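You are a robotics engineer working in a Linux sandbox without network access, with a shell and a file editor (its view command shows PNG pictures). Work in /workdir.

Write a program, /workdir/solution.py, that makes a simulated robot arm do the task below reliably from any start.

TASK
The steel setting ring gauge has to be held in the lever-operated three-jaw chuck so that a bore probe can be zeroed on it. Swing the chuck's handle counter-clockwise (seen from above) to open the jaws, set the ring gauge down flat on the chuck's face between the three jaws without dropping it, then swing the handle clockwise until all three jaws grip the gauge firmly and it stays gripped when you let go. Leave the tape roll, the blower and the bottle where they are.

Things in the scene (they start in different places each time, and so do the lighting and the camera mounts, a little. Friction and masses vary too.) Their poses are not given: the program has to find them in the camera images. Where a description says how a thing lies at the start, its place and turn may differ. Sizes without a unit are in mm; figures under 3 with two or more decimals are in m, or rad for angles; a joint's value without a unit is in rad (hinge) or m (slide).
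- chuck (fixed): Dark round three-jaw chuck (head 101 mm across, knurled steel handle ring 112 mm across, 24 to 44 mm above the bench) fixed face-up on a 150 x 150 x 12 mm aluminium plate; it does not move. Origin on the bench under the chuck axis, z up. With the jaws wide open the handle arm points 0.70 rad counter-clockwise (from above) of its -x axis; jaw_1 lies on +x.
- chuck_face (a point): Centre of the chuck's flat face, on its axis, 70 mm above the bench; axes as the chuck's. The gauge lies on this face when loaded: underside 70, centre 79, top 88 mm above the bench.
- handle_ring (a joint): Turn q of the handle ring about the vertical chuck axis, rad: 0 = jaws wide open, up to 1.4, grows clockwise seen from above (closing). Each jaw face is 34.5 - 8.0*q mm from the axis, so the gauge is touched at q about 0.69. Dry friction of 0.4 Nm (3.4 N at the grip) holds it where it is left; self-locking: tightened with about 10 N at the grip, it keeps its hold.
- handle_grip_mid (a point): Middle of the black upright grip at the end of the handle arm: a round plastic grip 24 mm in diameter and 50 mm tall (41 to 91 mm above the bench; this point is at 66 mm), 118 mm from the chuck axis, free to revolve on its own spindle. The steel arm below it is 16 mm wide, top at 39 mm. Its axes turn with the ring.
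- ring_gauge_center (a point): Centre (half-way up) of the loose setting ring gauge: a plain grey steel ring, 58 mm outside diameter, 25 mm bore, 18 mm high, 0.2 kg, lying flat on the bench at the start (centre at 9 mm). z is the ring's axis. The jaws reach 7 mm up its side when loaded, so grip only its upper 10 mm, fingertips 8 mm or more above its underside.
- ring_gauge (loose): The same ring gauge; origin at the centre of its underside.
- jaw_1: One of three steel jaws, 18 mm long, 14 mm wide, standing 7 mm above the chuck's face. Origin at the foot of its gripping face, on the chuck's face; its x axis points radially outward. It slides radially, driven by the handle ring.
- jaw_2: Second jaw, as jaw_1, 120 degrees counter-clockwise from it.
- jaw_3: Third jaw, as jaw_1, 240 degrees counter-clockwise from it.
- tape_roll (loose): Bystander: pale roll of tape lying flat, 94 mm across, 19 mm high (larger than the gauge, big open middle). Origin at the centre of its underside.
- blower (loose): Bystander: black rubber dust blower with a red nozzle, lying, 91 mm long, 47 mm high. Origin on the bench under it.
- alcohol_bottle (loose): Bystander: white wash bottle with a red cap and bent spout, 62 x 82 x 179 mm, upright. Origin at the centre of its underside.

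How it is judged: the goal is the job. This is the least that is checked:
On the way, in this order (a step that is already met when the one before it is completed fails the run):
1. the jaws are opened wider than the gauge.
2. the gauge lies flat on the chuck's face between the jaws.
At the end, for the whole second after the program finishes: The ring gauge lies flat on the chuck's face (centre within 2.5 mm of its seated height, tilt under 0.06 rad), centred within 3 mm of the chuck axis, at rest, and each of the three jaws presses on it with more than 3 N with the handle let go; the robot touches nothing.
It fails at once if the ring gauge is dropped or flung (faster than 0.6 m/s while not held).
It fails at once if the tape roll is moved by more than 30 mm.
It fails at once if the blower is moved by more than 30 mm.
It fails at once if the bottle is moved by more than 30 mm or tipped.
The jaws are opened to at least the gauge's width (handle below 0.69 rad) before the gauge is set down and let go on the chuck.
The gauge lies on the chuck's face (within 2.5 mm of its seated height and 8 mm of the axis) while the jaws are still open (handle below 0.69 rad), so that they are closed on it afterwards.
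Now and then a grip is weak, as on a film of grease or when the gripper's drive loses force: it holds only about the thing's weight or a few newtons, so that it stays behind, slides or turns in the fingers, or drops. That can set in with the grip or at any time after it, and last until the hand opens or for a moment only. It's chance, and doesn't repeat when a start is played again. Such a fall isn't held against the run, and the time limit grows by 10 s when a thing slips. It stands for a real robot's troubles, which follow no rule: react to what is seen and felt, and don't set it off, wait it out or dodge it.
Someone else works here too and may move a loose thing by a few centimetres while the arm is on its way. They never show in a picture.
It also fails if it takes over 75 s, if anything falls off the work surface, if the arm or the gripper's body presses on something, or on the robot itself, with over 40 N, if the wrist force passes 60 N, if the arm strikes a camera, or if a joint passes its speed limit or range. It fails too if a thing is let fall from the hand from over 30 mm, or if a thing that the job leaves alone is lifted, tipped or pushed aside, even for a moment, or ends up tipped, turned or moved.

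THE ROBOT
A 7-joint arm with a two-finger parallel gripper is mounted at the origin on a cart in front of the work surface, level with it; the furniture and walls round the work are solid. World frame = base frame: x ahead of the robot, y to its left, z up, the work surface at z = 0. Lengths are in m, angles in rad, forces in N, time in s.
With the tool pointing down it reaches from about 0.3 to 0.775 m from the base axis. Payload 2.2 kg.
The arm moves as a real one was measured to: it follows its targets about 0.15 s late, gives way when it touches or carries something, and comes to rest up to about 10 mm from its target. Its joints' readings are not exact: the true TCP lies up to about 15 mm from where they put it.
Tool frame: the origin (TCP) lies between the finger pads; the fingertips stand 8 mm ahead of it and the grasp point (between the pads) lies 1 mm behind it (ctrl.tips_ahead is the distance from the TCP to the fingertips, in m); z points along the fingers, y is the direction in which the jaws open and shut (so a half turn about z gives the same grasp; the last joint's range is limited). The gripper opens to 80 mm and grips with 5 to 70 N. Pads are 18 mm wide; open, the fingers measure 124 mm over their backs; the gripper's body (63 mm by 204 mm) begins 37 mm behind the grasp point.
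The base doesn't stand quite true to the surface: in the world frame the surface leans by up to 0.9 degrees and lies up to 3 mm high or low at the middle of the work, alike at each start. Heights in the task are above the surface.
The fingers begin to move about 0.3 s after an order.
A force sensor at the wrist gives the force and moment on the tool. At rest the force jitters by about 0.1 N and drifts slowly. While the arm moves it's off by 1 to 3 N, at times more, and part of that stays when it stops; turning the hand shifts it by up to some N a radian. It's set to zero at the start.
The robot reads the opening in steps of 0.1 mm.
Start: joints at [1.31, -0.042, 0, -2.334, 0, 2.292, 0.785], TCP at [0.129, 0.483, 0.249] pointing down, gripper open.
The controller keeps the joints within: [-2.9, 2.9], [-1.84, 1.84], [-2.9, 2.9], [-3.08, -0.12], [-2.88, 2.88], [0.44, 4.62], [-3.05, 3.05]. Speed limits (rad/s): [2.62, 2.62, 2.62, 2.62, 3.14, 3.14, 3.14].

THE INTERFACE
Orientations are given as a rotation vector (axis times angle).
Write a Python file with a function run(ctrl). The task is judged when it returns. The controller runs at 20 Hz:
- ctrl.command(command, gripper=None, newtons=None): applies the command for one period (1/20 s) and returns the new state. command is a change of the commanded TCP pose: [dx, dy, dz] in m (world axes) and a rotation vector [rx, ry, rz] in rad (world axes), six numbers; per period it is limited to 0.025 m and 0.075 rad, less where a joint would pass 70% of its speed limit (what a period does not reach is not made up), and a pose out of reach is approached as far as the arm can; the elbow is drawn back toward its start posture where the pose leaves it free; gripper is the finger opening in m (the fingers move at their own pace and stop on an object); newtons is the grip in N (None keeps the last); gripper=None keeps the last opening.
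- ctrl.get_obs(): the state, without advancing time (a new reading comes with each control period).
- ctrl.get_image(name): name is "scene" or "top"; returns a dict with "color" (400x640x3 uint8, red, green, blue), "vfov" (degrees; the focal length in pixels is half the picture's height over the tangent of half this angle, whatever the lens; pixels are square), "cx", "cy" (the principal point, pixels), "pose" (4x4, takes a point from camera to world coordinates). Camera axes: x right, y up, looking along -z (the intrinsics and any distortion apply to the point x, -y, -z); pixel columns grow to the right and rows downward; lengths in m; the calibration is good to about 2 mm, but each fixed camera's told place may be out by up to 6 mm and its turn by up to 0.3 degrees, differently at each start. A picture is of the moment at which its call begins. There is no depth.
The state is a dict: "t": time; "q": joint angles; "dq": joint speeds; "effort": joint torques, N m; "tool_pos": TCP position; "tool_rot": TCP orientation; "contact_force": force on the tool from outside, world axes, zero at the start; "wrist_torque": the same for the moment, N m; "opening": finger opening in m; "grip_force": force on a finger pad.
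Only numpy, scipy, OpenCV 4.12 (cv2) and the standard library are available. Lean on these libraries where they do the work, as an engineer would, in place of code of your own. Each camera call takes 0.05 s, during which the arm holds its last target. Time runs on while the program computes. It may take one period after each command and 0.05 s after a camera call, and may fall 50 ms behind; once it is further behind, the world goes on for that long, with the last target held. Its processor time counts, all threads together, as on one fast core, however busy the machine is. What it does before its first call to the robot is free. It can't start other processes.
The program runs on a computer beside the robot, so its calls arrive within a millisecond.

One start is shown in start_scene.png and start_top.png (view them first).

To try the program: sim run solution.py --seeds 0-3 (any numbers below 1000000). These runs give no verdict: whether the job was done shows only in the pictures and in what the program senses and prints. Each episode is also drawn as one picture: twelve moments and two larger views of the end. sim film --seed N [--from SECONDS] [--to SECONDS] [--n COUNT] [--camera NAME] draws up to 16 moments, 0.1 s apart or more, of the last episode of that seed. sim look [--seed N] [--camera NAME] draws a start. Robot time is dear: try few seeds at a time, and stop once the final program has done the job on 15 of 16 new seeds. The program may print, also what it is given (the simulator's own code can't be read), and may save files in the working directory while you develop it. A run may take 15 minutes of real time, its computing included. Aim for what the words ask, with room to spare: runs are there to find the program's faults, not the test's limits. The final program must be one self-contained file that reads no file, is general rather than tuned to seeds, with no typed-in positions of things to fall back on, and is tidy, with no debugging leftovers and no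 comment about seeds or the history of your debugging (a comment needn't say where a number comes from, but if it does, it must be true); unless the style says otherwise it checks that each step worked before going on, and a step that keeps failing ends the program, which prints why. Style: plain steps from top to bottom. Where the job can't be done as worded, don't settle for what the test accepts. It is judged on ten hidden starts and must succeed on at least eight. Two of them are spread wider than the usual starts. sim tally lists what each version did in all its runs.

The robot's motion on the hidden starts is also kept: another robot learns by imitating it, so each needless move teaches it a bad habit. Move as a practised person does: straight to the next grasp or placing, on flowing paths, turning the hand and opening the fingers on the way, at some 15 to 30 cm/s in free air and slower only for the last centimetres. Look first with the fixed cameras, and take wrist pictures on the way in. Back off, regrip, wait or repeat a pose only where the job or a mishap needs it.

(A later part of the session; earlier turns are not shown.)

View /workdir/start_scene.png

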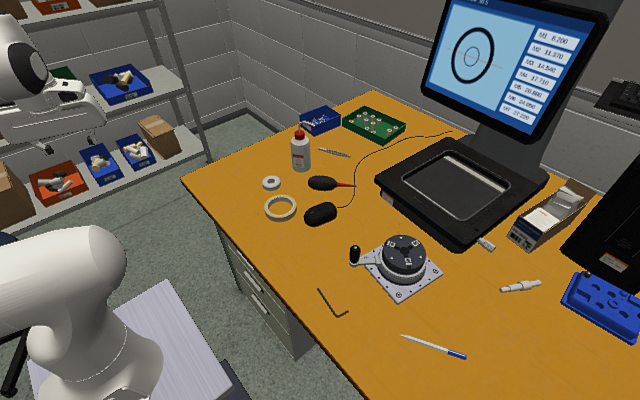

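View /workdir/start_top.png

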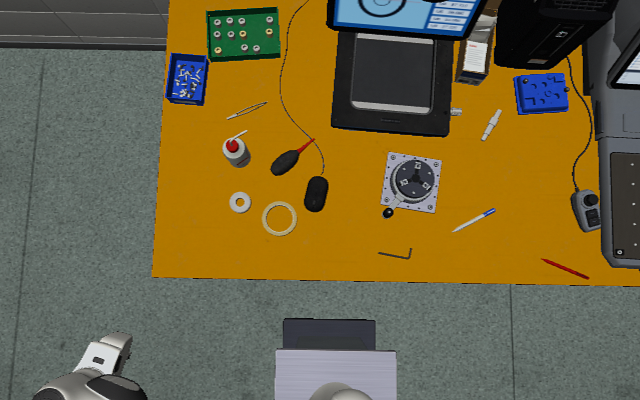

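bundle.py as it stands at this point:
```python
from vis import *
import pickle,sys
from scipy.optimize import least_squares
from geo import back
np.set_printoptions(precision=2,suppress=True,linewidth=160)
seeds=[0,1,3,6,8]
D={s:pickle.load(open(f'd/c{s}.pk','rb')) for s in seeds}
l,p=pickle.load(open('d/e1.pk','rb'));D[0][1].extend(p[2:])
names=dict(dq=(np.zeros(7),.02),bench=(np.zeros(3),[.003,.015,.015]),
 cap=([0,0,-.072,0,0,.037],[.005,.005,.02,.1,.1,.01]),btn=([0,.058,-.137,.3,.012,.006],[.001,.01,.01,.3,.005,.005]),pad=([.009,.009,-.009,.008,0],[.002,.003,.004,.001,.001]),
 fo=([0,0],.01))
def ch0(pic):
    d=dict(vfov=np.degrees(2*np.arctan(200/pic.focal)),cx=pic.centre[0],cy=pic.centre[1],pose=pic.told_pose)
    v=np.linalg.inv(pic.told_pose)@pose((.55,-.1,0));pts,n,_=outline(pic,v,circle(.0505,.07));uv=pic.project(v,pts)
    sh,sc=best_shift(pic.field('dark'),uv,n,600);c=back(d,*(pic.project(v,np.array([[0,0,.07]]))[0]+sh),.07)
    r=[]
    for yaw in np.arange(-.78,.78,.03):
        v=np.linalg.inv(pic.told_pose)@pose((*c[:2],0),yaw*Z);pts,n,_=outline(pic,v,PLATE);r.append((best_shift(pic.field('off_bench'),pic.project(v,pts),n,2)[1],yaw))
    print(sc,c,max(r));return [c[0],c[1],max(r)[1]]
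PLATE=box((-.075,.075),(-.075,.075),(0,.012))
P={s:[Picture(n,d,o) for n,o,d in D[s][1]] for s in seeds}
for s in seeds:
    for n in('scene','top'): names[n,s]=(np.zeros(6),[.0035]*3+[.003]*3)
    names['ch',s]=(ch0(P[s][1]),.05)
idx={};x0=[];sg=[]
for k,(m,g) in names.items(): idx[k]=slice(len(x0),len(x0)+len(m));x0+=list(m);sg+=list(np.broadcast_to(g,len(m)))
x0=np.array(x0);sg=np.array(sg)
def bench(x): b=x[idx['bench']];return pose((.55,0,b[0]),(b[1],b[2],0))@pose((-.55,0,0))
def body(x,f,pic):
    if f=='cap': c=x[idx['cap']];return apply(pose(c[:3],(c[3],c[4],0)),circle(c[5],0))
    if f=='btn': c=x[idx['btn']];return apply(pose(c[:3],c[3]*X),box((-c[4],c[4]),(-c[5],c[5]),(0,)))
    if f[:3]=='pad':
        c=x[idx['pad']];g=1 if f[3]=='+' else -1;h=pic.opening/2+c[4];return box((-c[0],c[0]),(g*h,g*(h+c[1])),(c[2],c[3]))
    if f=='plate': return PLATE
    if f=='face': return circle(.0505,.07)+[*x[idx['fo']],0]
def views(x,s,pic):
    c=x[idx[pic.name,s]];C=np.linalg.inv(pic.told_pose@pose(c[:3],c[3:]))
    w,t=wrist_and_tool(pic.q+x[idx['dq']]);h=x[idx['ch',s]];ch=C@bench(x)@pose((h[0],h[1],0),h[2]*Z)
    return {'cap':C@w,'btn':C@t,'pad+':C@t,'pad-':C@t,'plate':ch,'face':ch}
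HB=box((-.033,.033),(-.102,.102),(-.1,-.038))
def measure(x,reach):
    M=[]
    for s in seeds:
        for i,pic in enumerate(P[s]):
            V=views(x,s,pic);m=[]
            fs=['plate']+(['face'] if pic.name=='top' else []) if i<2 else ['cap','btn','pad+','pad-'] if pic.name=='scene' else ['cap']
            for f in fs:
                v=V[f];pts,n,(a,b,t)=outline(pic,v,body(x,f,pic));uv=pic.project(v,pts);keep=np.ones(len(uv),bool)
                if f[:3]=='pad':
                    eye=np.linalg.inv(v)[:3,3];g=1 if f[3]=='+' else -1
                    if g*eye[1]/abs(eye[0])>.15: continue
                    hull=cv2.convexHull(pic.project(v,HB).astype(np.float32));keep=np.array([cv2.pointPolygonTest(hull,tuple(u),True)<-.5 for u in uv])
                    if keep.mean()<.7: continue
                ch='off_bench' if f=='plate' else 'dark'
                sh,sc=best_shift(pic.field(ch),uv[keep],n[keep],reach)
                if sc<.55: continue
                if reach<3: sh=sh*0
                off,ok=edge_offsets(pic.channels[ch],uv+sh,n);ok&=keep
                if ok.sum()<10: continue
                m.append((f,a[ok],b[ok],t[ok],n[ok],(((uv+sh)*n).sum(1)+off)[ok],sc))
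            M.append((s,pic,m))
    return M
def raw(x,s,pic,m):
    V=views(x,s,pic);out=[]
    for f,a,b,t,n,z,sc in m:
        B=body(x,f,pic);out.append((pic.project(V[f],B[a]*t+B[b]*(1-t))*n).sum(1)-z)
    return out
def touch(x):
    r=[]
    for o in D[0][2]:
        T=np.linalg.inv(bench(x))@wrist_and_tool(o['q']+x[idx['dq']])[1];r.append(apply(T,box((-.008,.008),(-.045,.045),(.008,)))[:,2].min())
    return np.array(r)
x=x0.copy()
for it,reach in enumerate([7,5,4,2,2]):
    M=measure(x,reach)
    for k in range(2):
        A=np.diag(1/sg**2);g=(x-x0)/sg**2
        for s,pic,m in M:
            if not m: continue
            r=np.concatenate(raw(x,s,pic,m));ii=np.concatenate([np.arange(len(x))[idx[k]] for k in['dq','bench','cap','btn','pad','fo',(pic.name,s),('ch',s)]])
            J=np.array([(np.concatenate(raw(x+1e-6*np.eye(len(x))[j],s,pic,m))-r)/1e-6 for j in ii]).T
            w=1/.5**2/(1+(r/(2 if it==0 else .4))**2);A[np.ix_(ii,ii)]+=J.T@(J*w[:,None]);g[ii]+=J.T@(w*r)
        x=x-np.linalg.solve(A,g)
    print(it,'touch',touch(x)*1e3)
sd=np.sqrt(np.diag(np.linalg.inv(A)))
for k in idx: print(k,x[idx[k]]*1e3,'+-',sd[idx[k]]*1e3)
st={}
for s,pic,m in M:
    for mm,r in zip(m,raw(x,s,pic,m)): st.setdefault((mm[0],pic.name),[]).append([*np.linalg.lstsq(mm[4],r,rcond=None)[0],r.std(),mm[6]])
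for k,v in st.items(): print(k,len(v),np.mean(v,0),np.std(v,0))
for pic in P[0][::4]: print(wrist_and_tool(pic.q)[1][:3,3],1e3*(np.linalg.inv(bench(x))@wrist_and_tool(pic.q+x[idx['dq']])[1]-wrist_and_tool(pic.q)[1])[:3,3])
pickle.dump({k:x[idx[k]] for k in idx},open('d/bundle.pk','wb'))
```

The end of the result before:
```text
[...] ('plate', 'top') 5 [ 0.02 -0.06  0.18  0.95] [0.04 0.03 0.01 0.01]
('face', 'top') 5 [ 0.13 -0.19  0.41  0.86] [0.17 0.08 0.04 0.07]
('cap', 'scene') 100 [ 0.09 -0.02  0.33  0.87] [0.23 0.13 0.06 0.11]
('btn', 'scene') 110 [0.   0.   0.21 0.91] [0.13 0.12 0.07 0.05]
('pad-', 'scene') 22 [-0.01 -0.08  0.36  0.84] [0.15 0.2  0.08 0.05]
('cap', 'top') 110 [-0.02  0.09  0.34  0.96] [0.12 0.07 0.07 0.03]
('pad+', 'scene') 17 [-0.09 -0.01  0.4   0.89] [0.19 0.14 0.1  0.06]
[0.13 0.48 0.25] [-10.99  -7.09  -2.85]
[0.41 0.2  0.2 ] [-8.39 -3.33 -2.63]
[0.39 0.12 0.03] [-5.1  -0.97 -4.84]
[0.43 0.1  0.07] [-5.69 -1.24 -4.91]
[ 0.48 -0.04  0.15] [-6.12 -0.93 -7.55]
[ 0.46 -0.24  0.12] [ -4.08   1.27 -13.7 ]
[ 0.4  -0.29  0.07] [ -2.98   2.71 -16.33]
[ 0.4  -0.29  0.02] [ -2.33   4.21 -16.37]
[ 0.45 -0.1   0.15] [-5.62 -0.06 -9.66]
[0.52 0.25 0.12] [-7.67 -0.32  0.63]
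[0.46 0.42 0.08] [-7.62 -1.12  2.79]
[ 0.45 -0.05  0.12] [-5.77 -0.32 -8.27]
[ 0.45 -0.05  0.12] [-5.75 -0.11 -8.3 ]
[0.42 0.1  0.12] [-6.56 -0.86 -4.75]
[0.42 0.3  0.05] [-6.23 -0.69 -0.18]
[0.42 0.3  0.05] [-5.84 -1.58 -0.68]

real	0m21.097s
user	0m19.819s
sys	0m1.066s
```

```bash
cd /workdir; python3 - <<'E'
s=open('bundle.py').read()
s=s.replace("return circle(.0505,.07)+[*x[idx['fo']],0]","return np.r_[circle(.0505,.07),circle(.0505,.046)]+[*x[idx['fo']],0]\n    if f=='rim': return circle(.029,.018)\n    if f=='bore': return circle(.0125,.018)")
s=s.replace("idx={};","""for s in seeds:
    pic=P[s][1];d=D[s][1][1][2]
    v=np.linalg.inv(pic.told_pose)@pose((.55,.3,0));p1,n1,_=outline(pic,v,circle(.029,.018));p2,n2,_=outline(pic,v,circle(.0125,.018))
    sh,sc=best_shift(pic.field('pale'),pic.project(v,np.r_[p1,p2]),np.r_[n1,-n2],600);c=back(d,*(pic.project(v,np.array([[0,0,.018]]))[0]+sh),.018);print('g',sc,c)
    names['g',s]=(c[:2],.05)
idx={};""")
s=s.replace("'face':ch}","'face':ch,'rim':g,'bore':g}").replace("    return {'cap'","    g=C@bench(x)@pose((*x[idx['g',s]],0))\n    return {'cap'")
s=s.replace("fs=['plate']","fs=['plate','rim','bore']").replace("ch='off_bench' if f=='plate' else 'dark'","ch='off_bench' if f=='plate' else 'pale' if f in('rim','bore') else 'dark'\n                if f=='bore': n=-n")
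s=s.replace("('ch',s)]])","('ch',s),('g',s)]])")
s=s.replace("        x=x-np.linalg","        r=touch(x);J=np.array([(touch(x+1e-6*e)-r)/1e-6 for e in np.eye(len(x))]).T;A+=J.T@J/.0002**2;g+=J.T@r/.0002**2\n        x=x-np.linalg")
s+='''
out=[]
for s,pic,m in [M[i] for i in(0,1,6,7,10,11,14,15)]:
    V=views(x,s,pic)
    for (f,a,b,t,n,z,sc),r in zip(m,raw(x,s,pic,m)):
        if f=='bore':continue
        B=body(x,f,pic);uv=pic.project(V[f],B[a]*t+B[b]*(1-t));c=uv.mean(0).astype(int);w=48 if f=='plate' else 24 if f in('cap','face') else 12
        k=192//w;im=cv2.resize(cv2.getRectSubPix(pic.color,(2*w,2*w),(c[0]-.5,c[1]-.5))[:,:,::-1],None,fx=k,fy=k,interpolation=cv2.INTER_CUBIC)
        for u,nn,rr in zip(uv,n,r):
            p=(u-c+w+.5)*k;cv2.circle(im,tuple(p.astype(int)),1,(0,255,0),-1);cv2.line(im,tuple(p.astype(int)),tuple((p-nn*rr*30).astype(int)),(255,0,0))
        out.append(im)
out+=[out[0]*0]*20
cv2.imwrite('pics/a.png',np.vstack([np.hstack(out[i*5:i*5+5]) for i in range(4)]))
'''
open('bundle.py','w').write(s)
E
OMP_NUM_THREADS=1 python3 bundle.py
```

View /workdir/pics/a.png

```text
0.9261102080345154 [ 0.56 -0.17  0.07] (0.944643497467041, np.float64(-0.2999999999999996))
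0.913111686706543 [ 0.58 -0.19  0.07] (0.9520431160926819, np.float64(0.2700000000000009))
0.9312729239463806 [ 0.62 -0.2   0.07] (0.9575039148330688, np.float64(0.06000000000000072))
0.9200738668441772 [ 0.53 -0.09  0.07] (0.9343932271003723, np.float64(-0.05999999999999939))
0.9473719596862793 [ 0.55 -0.1   0.07] (0.9477436542510986, np.float64(0.1500000000000008))
g 0.9894155263900757 [0.57 0.24 0.02]
g 0.9818800687789917 [0.46 0.34 0.02]
g 0.9897639751434326 [0.48 0.25 0.02]
g 0.9836480617523193 [0.44 0.38 0.02]
g 0.9880075454711914 [0.46 0.16 0.02]
0 touch [ 0.32 -0.02]
1 touch [ 0.1  -0.04]
2 touch [ 0.21 -0.23]
3 touch [ 0.34 -0.38]
4 touch [ 0.37 -0.4 ]
dq [-1.43  9.68  6.23  0.16 20.04 -5.59 -7.03] +- [1.05 0.3  0.58 0.41 1.67 1.44 3.2 ]
bench [  0.09 -10.04  10.03] +- [0.35 0.48 1.82]
cap [  -0.56    0.13  -72.91    2.01 -174.68   34.39] +- [0.19 0.18 0.3  1.24 1.48 0.01]
btn [  -0.28   58.37 -142.51  306.36   10.72    4.83] +- [ 0.2   0.11  0.31 13.89  0.05  0.03]
pad [ 9.62  9.24 -6.3   7.16 -0.27] +- [0.32 0.14 0.45 0.42 0.09]
fo [-0.83 -0.32] +- [0.17 0.13]
('scene', 0) [-0.58  0.47 -4.3  -1.97 -1.63  6.9 ] +- [0.26 0.38 0.37 0.38 0.69 0.69]
('top', 0) [-0.04 -3.66  0.02  0.28  0.05  4.14] +- [0.52 0.56 0.45 0.55 0.42 0.9 ]
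('ch', 0) [ 558.73 -166.39 -289.66] +- [0.31 0.54 2.88]
('scene', 1) [-2.98  3.13  2.55 -4.06 -1.98  0.85] +- [0.27 0.39 0.38 0.41 0.72 0.69]
('top', 1) [ 0.93  2.61  2.8   1.97 -4.83  0.93] +- [0.57 0.6  0.46 0.6  0.47 0.91]
('ch', 1) [ 587.26 -200.62  270.11] +- [0.33 0.56 2.62]
('scene', 3) [ 2.47  0.6   2.77  0.08  1.06 -3.38] +- [0.29 0.39 0.38 0.41 0.72 0.7 ]
('top', 3) [-1.19 -1.73 -0.98  1.52  2.6  -1.54] +- [0.6  0.63 0.47 0.62 0.49 0.91]
('ch', 3) [ 621.18 -196.94   50.24] +- [0.35 0.59 2.84]
('scene', 6) [ 0.67 -3.45 -0.14 -3.33 -2.24 -2.74] +- [0.28 0.41 0.38 0.44 0.72 0.7 ]
('top', 6) [ 1.02  3.26  0.55 -1.32  1.26 -3.71] +- [0.61 0.63 0.47 0.62 0.52 0.91]
('ch', 6) [535.76 -89.58 -74.09] +- [0.29 0.52 2.96]
('scene', 8) [-1.5  -0.34  0.44  0.28  3.6  -0.9 ] +- [0.3  0.41 0.38 0.46 0.74 0.69]
('top', 8) [-2.43 -0.48 -1.45  0.96  0.93  0.22] +- [0.61 0.64 0.47 0.63 0.52 0.9 ]
('ch', 8) [ 553.5  -100.88  173.03] +- [0.3  0.53 2.91]
('g', 0) [568.44 239.61] +- [0.39 0.58]
('g', 1) [462.93 335.82] +- [0.44 0.52]
('g', 3) [482.24 254.25] +- [0.4  0.52]
('g', 6) [446.93 382.14] +- [0.48 0.52]
('g', 8) [460.03 161.48] +- [0.35 0.49]
('plate', 'scene') 5 [-0.12  0.13  0.25  0.75] [0.05 0.04 0.03 0.01]
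('rim', 'scene') 5 [-0.02 -0.19  0.21  0.98] [0.05 0.07 0.05 0.  ]
('bore', 'scene') 5 [-0.02  0.13  0.18  0.97] [0.08 0.05 0.03 0.01]
('plate', 'top') 5 [-0.05 -0.1   0.19  0.95] [0.03 0.02 0.01 0.  ]
('rim', 'top') 5 [0.05 0.02 0.13 0.99] [0.04 0.03 0.02 0.  ]
('bore', 'top') 5 [0.12 0.02 0.17 0.99] [0.06 0.04 0.03 0.  ]
('face', 'top') 5 [-0.   -0.    0.24  0.97] [0.09 0.04 0.03 0.01]
('cap', 'scene') 100 [ 0.07 -0.02  0.33  0.87] [0.21 0.13 0.06 0.11]
('btn', 'scene') 110 [0.   0.   0.21 0.91] [0.13 0.12 0.07 0.05]
('pad-', 'scene') 23 [-0.01 -0.08  0.35  0.84] [0.14 0.19 0.08 0.05]
('cap', 'top') 110 [-0.02  0.09  0.34  0.96] [0.11 0.07 0.07 0.03]
('pad+', 'scene') 19 [-0.08 -0.    0.38  0.89] [0.19 0.14 0.09 0.06]
[0.13 0.48 0.25] [-7.2  -3.2  -4.77]
[0.41 0.2  0.2 ] [-5.42 -0.32 -4.  ]
[0.39 0.12 0.03] [-4.66 -0.35 -4.98]
[0.43 0.1  0.07] [-4.62 -0.01 -5.12]
[ 0.48 -0.04  0.15] [-4.06  1.29 -6.22]
[ 0.46 -0.24  0.12] [-2.5   3.02 -8.85]
[ 0.4  -0.29  0.07] [-2.12  3.63 -9.85]
[ 0.4  -0.29  0.02] [-2.15  4.33 -9.87]
[ 0.45 -0.1   0.15] [-3.61  2.11 -6.93]
[0.52 0.25 0.12] [-5.82  1.42 -3.36]
[0.46 0.42 0.08] [-6.3   0.03 -3.06]
[ 0.45 -0.05  0.12] [-4.05  1.51 -6.34]
[ 0.45 -0.05  0.12] [-4.04  1.72 -6.38]
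[0.42 0.1  0.12] [-4.89  0.9  -4.89]
[0.42 0.3  0.05] [-5.36  0.04 -3.53]
[0.42 0.3  0.05] [-5.13 -0.7  -4.02]
```

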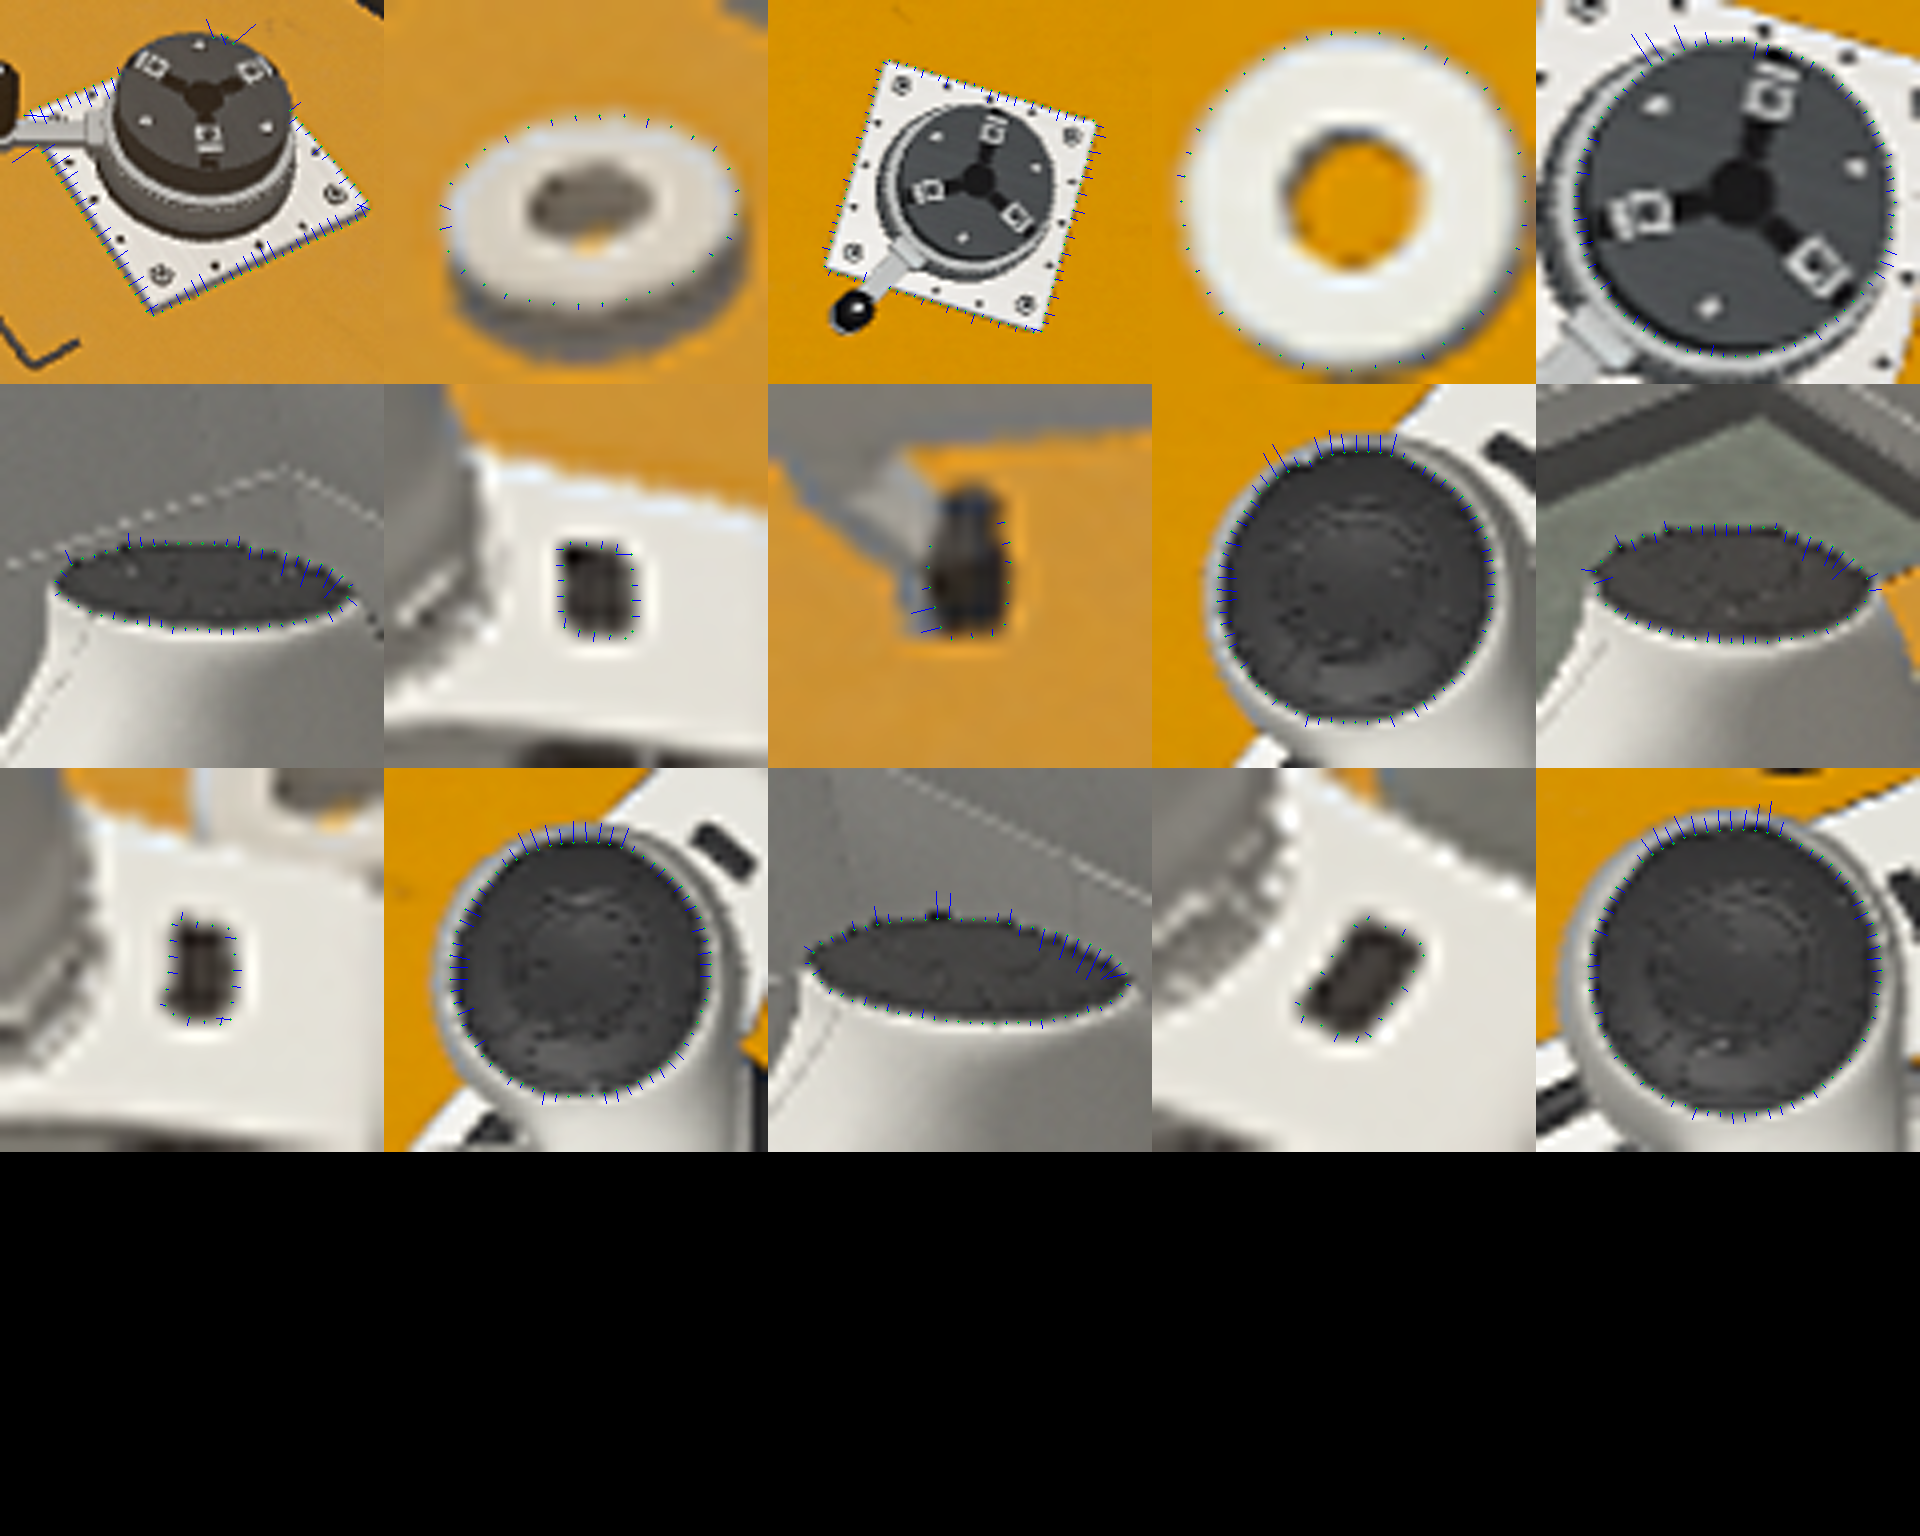

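```bash
cd /workdir; python3 - <<'E'
s=open('bundle.py').read()
s=s.replace("cap=([0,0,-.072,0,0,.037],[.005,.005,.02,.1,.1,.01])","cap=([0,0,-.073,0,-.17,.035,.034],[.005,.005,.02,.1,.1,.01,.01])").replace("circle(c[5],0))","circle(1,0)*(c[5],c[6],0))")
s=s.replace("btn=([0,.058,-.137,.3,.012,.006]","btn=([0,.058,-.142,.3,.011,.005]").replace("fo=([0,0],.01)","fo=([0,0],.0001)").replace("[.002,.003,.004,.001,.001]","[.002,.003,.004,.0003,.0003]")
s=s.replace("""w=1/.5**2/(1+(r/(2 if it==0 else .4))**2);A[np.ix_(ii,ii)]+=J.T@(J*w[:,None]);g[ii]+=J.T@(w*r)""",
"""from scipy.linalg import block_diag
            W=block_diag(*[np.linalg.inv(np.diag(.35**2*(1+((rr-np.median(rr))/(2 if it==0 else .5))**2))+.15**2*mm[4]@mm[4].T+(.5**2 if mm[0] in('plate','face','rim','bore') else .15**2)) for mm,rr in zip(m,raw(x,s,pic,m))])
            A[np.ix_(ii,ii)]+=J.T@W@J;g[ii]+=J.T@W@r""")
s=s.replace("rcond=None)[0],r.std(),mm[6]])","rcond=None)[0],r.mean(),r.std(),mm[6]])")
open('bundle.py','w').write(s)
E
OMP_NUM_THREADS=1 python3 bundle.py | tail -n +11
```

```text
0 touch [ 0.35 -0.12]
1 touch [ 0.36 -0.19]
2 touch [ 0.35 -0.2 ]
3 touch [ 0.38 -0.18]
4 touch [ 0.39 -0.18]
dq [-1.79 10.75  6.91  1.08 18.78 -7.65 -5.68] +- [1.18 0.42 0.79 0.6  1.7  1.69 2.75]
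bench [-0.25 -9.57  8.14] +- [0.39 0.54 1.76]
cap [  -0.98    0.33  -73.11   15.56 -192.99   35.15   33.82] +- [0.24 0.21 0.29 1.25 1.53 0.03 0.03]
btn [  -0.42   58.31 -142.56  320.75   10.71    4.83] +- [ 0.19  0.12  0.3  10.72  0.05  0.04]
pad [ 9.41  9.36 -6.31  7.42 -0.24] +- [0.23 0.14 0.37 0.26 0.1 ]
fo [-0.08  0.  ] +- [0.09 0.09]
('scene', 0) [-0.47  1.49 -4.33 -3.79 -1.13  5.97] +- [0.32 0.44 0.43 0.5  0.73 0.72]
('top', 0) [ 0.21 -3.72 -0.59  0.08  0.35  4.11] +- [0.73 0.8  0.6  0.8  0.64 0.93]
('ch', 0) [ 558.1  -166.47 -290.4 ] +- [0.43 0.58 1.99]
('scene', 1) [-2.99  3.89  2.38 -5.46 -1.74  0.26] +- [0.34 0.46 0.44 0.53 0.77 0.73]
('top', 1) [ 1.11  2.35  2.44  2.01 -4.51  1.15] +- [0.81 0.85 0.62 0.85 0.72 0.94]
('ch', 1) [ 587.01 -200.59  269.52] +- [0.46 0.61 1.92]
('scene', 3) [ 2.65  1.47  2.62 -1.45  1.66 -4.19] +- [0.38 0.48 0.44 0.56 0.79 0.74]
('top', 3) [-1.02 -1.41 -1.41  1.    2.86 -1.42] +- [0.84 0.88 0.63 0.86 0.74 0.94]
('ch', 3) [ 620.64 -196.92   49.67] +- [0.48 0.64 1.96]
('scene', 6) [ 0.49 -2.77 -0.31 -4.56 -2.22 -3.33] +- [0.35 0.48 0.44 0.57 0.78 0.73]
('top', 6) [ 1.1   3.11  0.22 -1.36  1.45 -3.61] +- [0.85 0.88 0.63 0.86 0.75 0.94]
('ch', 6) [535.28 -89.68 -73.74] +- [0.42 0.57 2.02]
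('scene', 8) [-1.39  0.76  0.17 -1.6   4.   -1.8 ] +- [0.38 0.49 0.44 0.6  0.8  0.72]
('top', 8) [-2.19  0.19 -1.72  0.13  1.29  0.39] +- [0.84 0.87 0.63 0.86 0.76 0.94]
('ch', 8) [ 552.9  -101.01  172.97] +- [0.43 0.59 2.06]
('g', 0) [568.08 239.64] +- [0.48 0.63]
('g', 1) [462.7  336.16] +- [0.51 0.58]
('g', 3) [481.92 254.44] +- [0.47 0.58]
('g', 6) [446.82 382.42] +- [0.54 0.6 ]
('g', 8) [459.73 161.7 ] +- [0.42 0.54]
('plate', 'scene') 5 [-0.12  0.16 -0.26  0.26  0.75] [0.06 0.03 0.1  0.04 0.01]
('rim', 'scene') 5 [-0.04 -0.27 -0.06  0.25  0.98] [0.05 0.05 0.03 0.04 0.  ]
('bore', 'scene') 5 [-0.04  0.06  0.12  0.15  0.97] [0.07 0.04 0.03 0.02 0.01]
('plate', 'top') 5 [ 0.05 -0.01 -0.03  0.18  0.95] [0.04 0.03 0.05 0.01 0.01]
('rim', 'top') 5 [0.04 0.02 0.02 0.13 0.99] [0.05 0.03 0.05 0.02 0.  ]
('bore', 'top') 5 [0.12 0.02 0.35 0.17 0.99] [0.05 0.03 0.01 0.02 0.  ]
('face', 'top') 5 [-0.01 -0.12 -0.04  0.25  0.97] [0.06 0.03 0.03 0.02 0.01]
('cap', 'scene') 97 [ 0.03 -0.01  0.01  0.31  0.87] [0.16 0.11 0.18 0.06 0.1 ]
('btn', 'scene') 110 [-0.01  0.01  0.01  0.22  0.91] [0.14 0.13 0.07 0.07 0.05]
('pad-', 'scene') 23 [-0.   -0.03  0.    0.36  0.84] [0.15 0.21 0.09 0.09 0.05]
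('cap', 'top') 110 [-0.02  0.02  0.06  0.26  0.97] [0.12 0.07 0.07 0.05 0.01]
('pad+', 'scene') 18 [-0.04  0.    0.05  0.4   0.89] [0.21 0.18 0.1  0.1  0.06]
[0.13 0.48 0.25] [-6.82 -3.24 -4.17]
[0.41 0.2  0.2 ] [-5.17 -0.32 -3.73]
[0.39 0.12 0.03] [-4.91 -0.13 -4.8 ]
[0.43 0.1  0.07] [-4.74  0.19 -4.97]
[ 0.48 -0.04  0.15] [-3.96  1.47 -6.08]
[ 0.46 -0.24  0.12] [-2.42  3.3  -8.62]
[ 0.4  -0.29  0.07] [-2.08  3.96 -9.51]
[ 0.4  -0.29  0.02] [-2.18  4.73 -9.56]
[ 0.45 -0.1   0.15] [-3.5   2.35 -6.68]
[0.52 0.25 0.12] [-5.84  1.5  -3.46]
[0.46 0.42 0.08] [-6.44 -0.   -3.21]
[ 0.45 -0.05  0.12] [-4.01  1.68 -6.12]
[ 0.45 -0.05  0.12] [-4.    1.92 -6.16]
[0.42 0.1  0.12] [-4.9   1.06 -4.67]
[0.42 0.3  0.05] [-5.56  0.08 -3.48]
[0.42 0.3  0.05] [-5.4  -0.62 -4.03]
```

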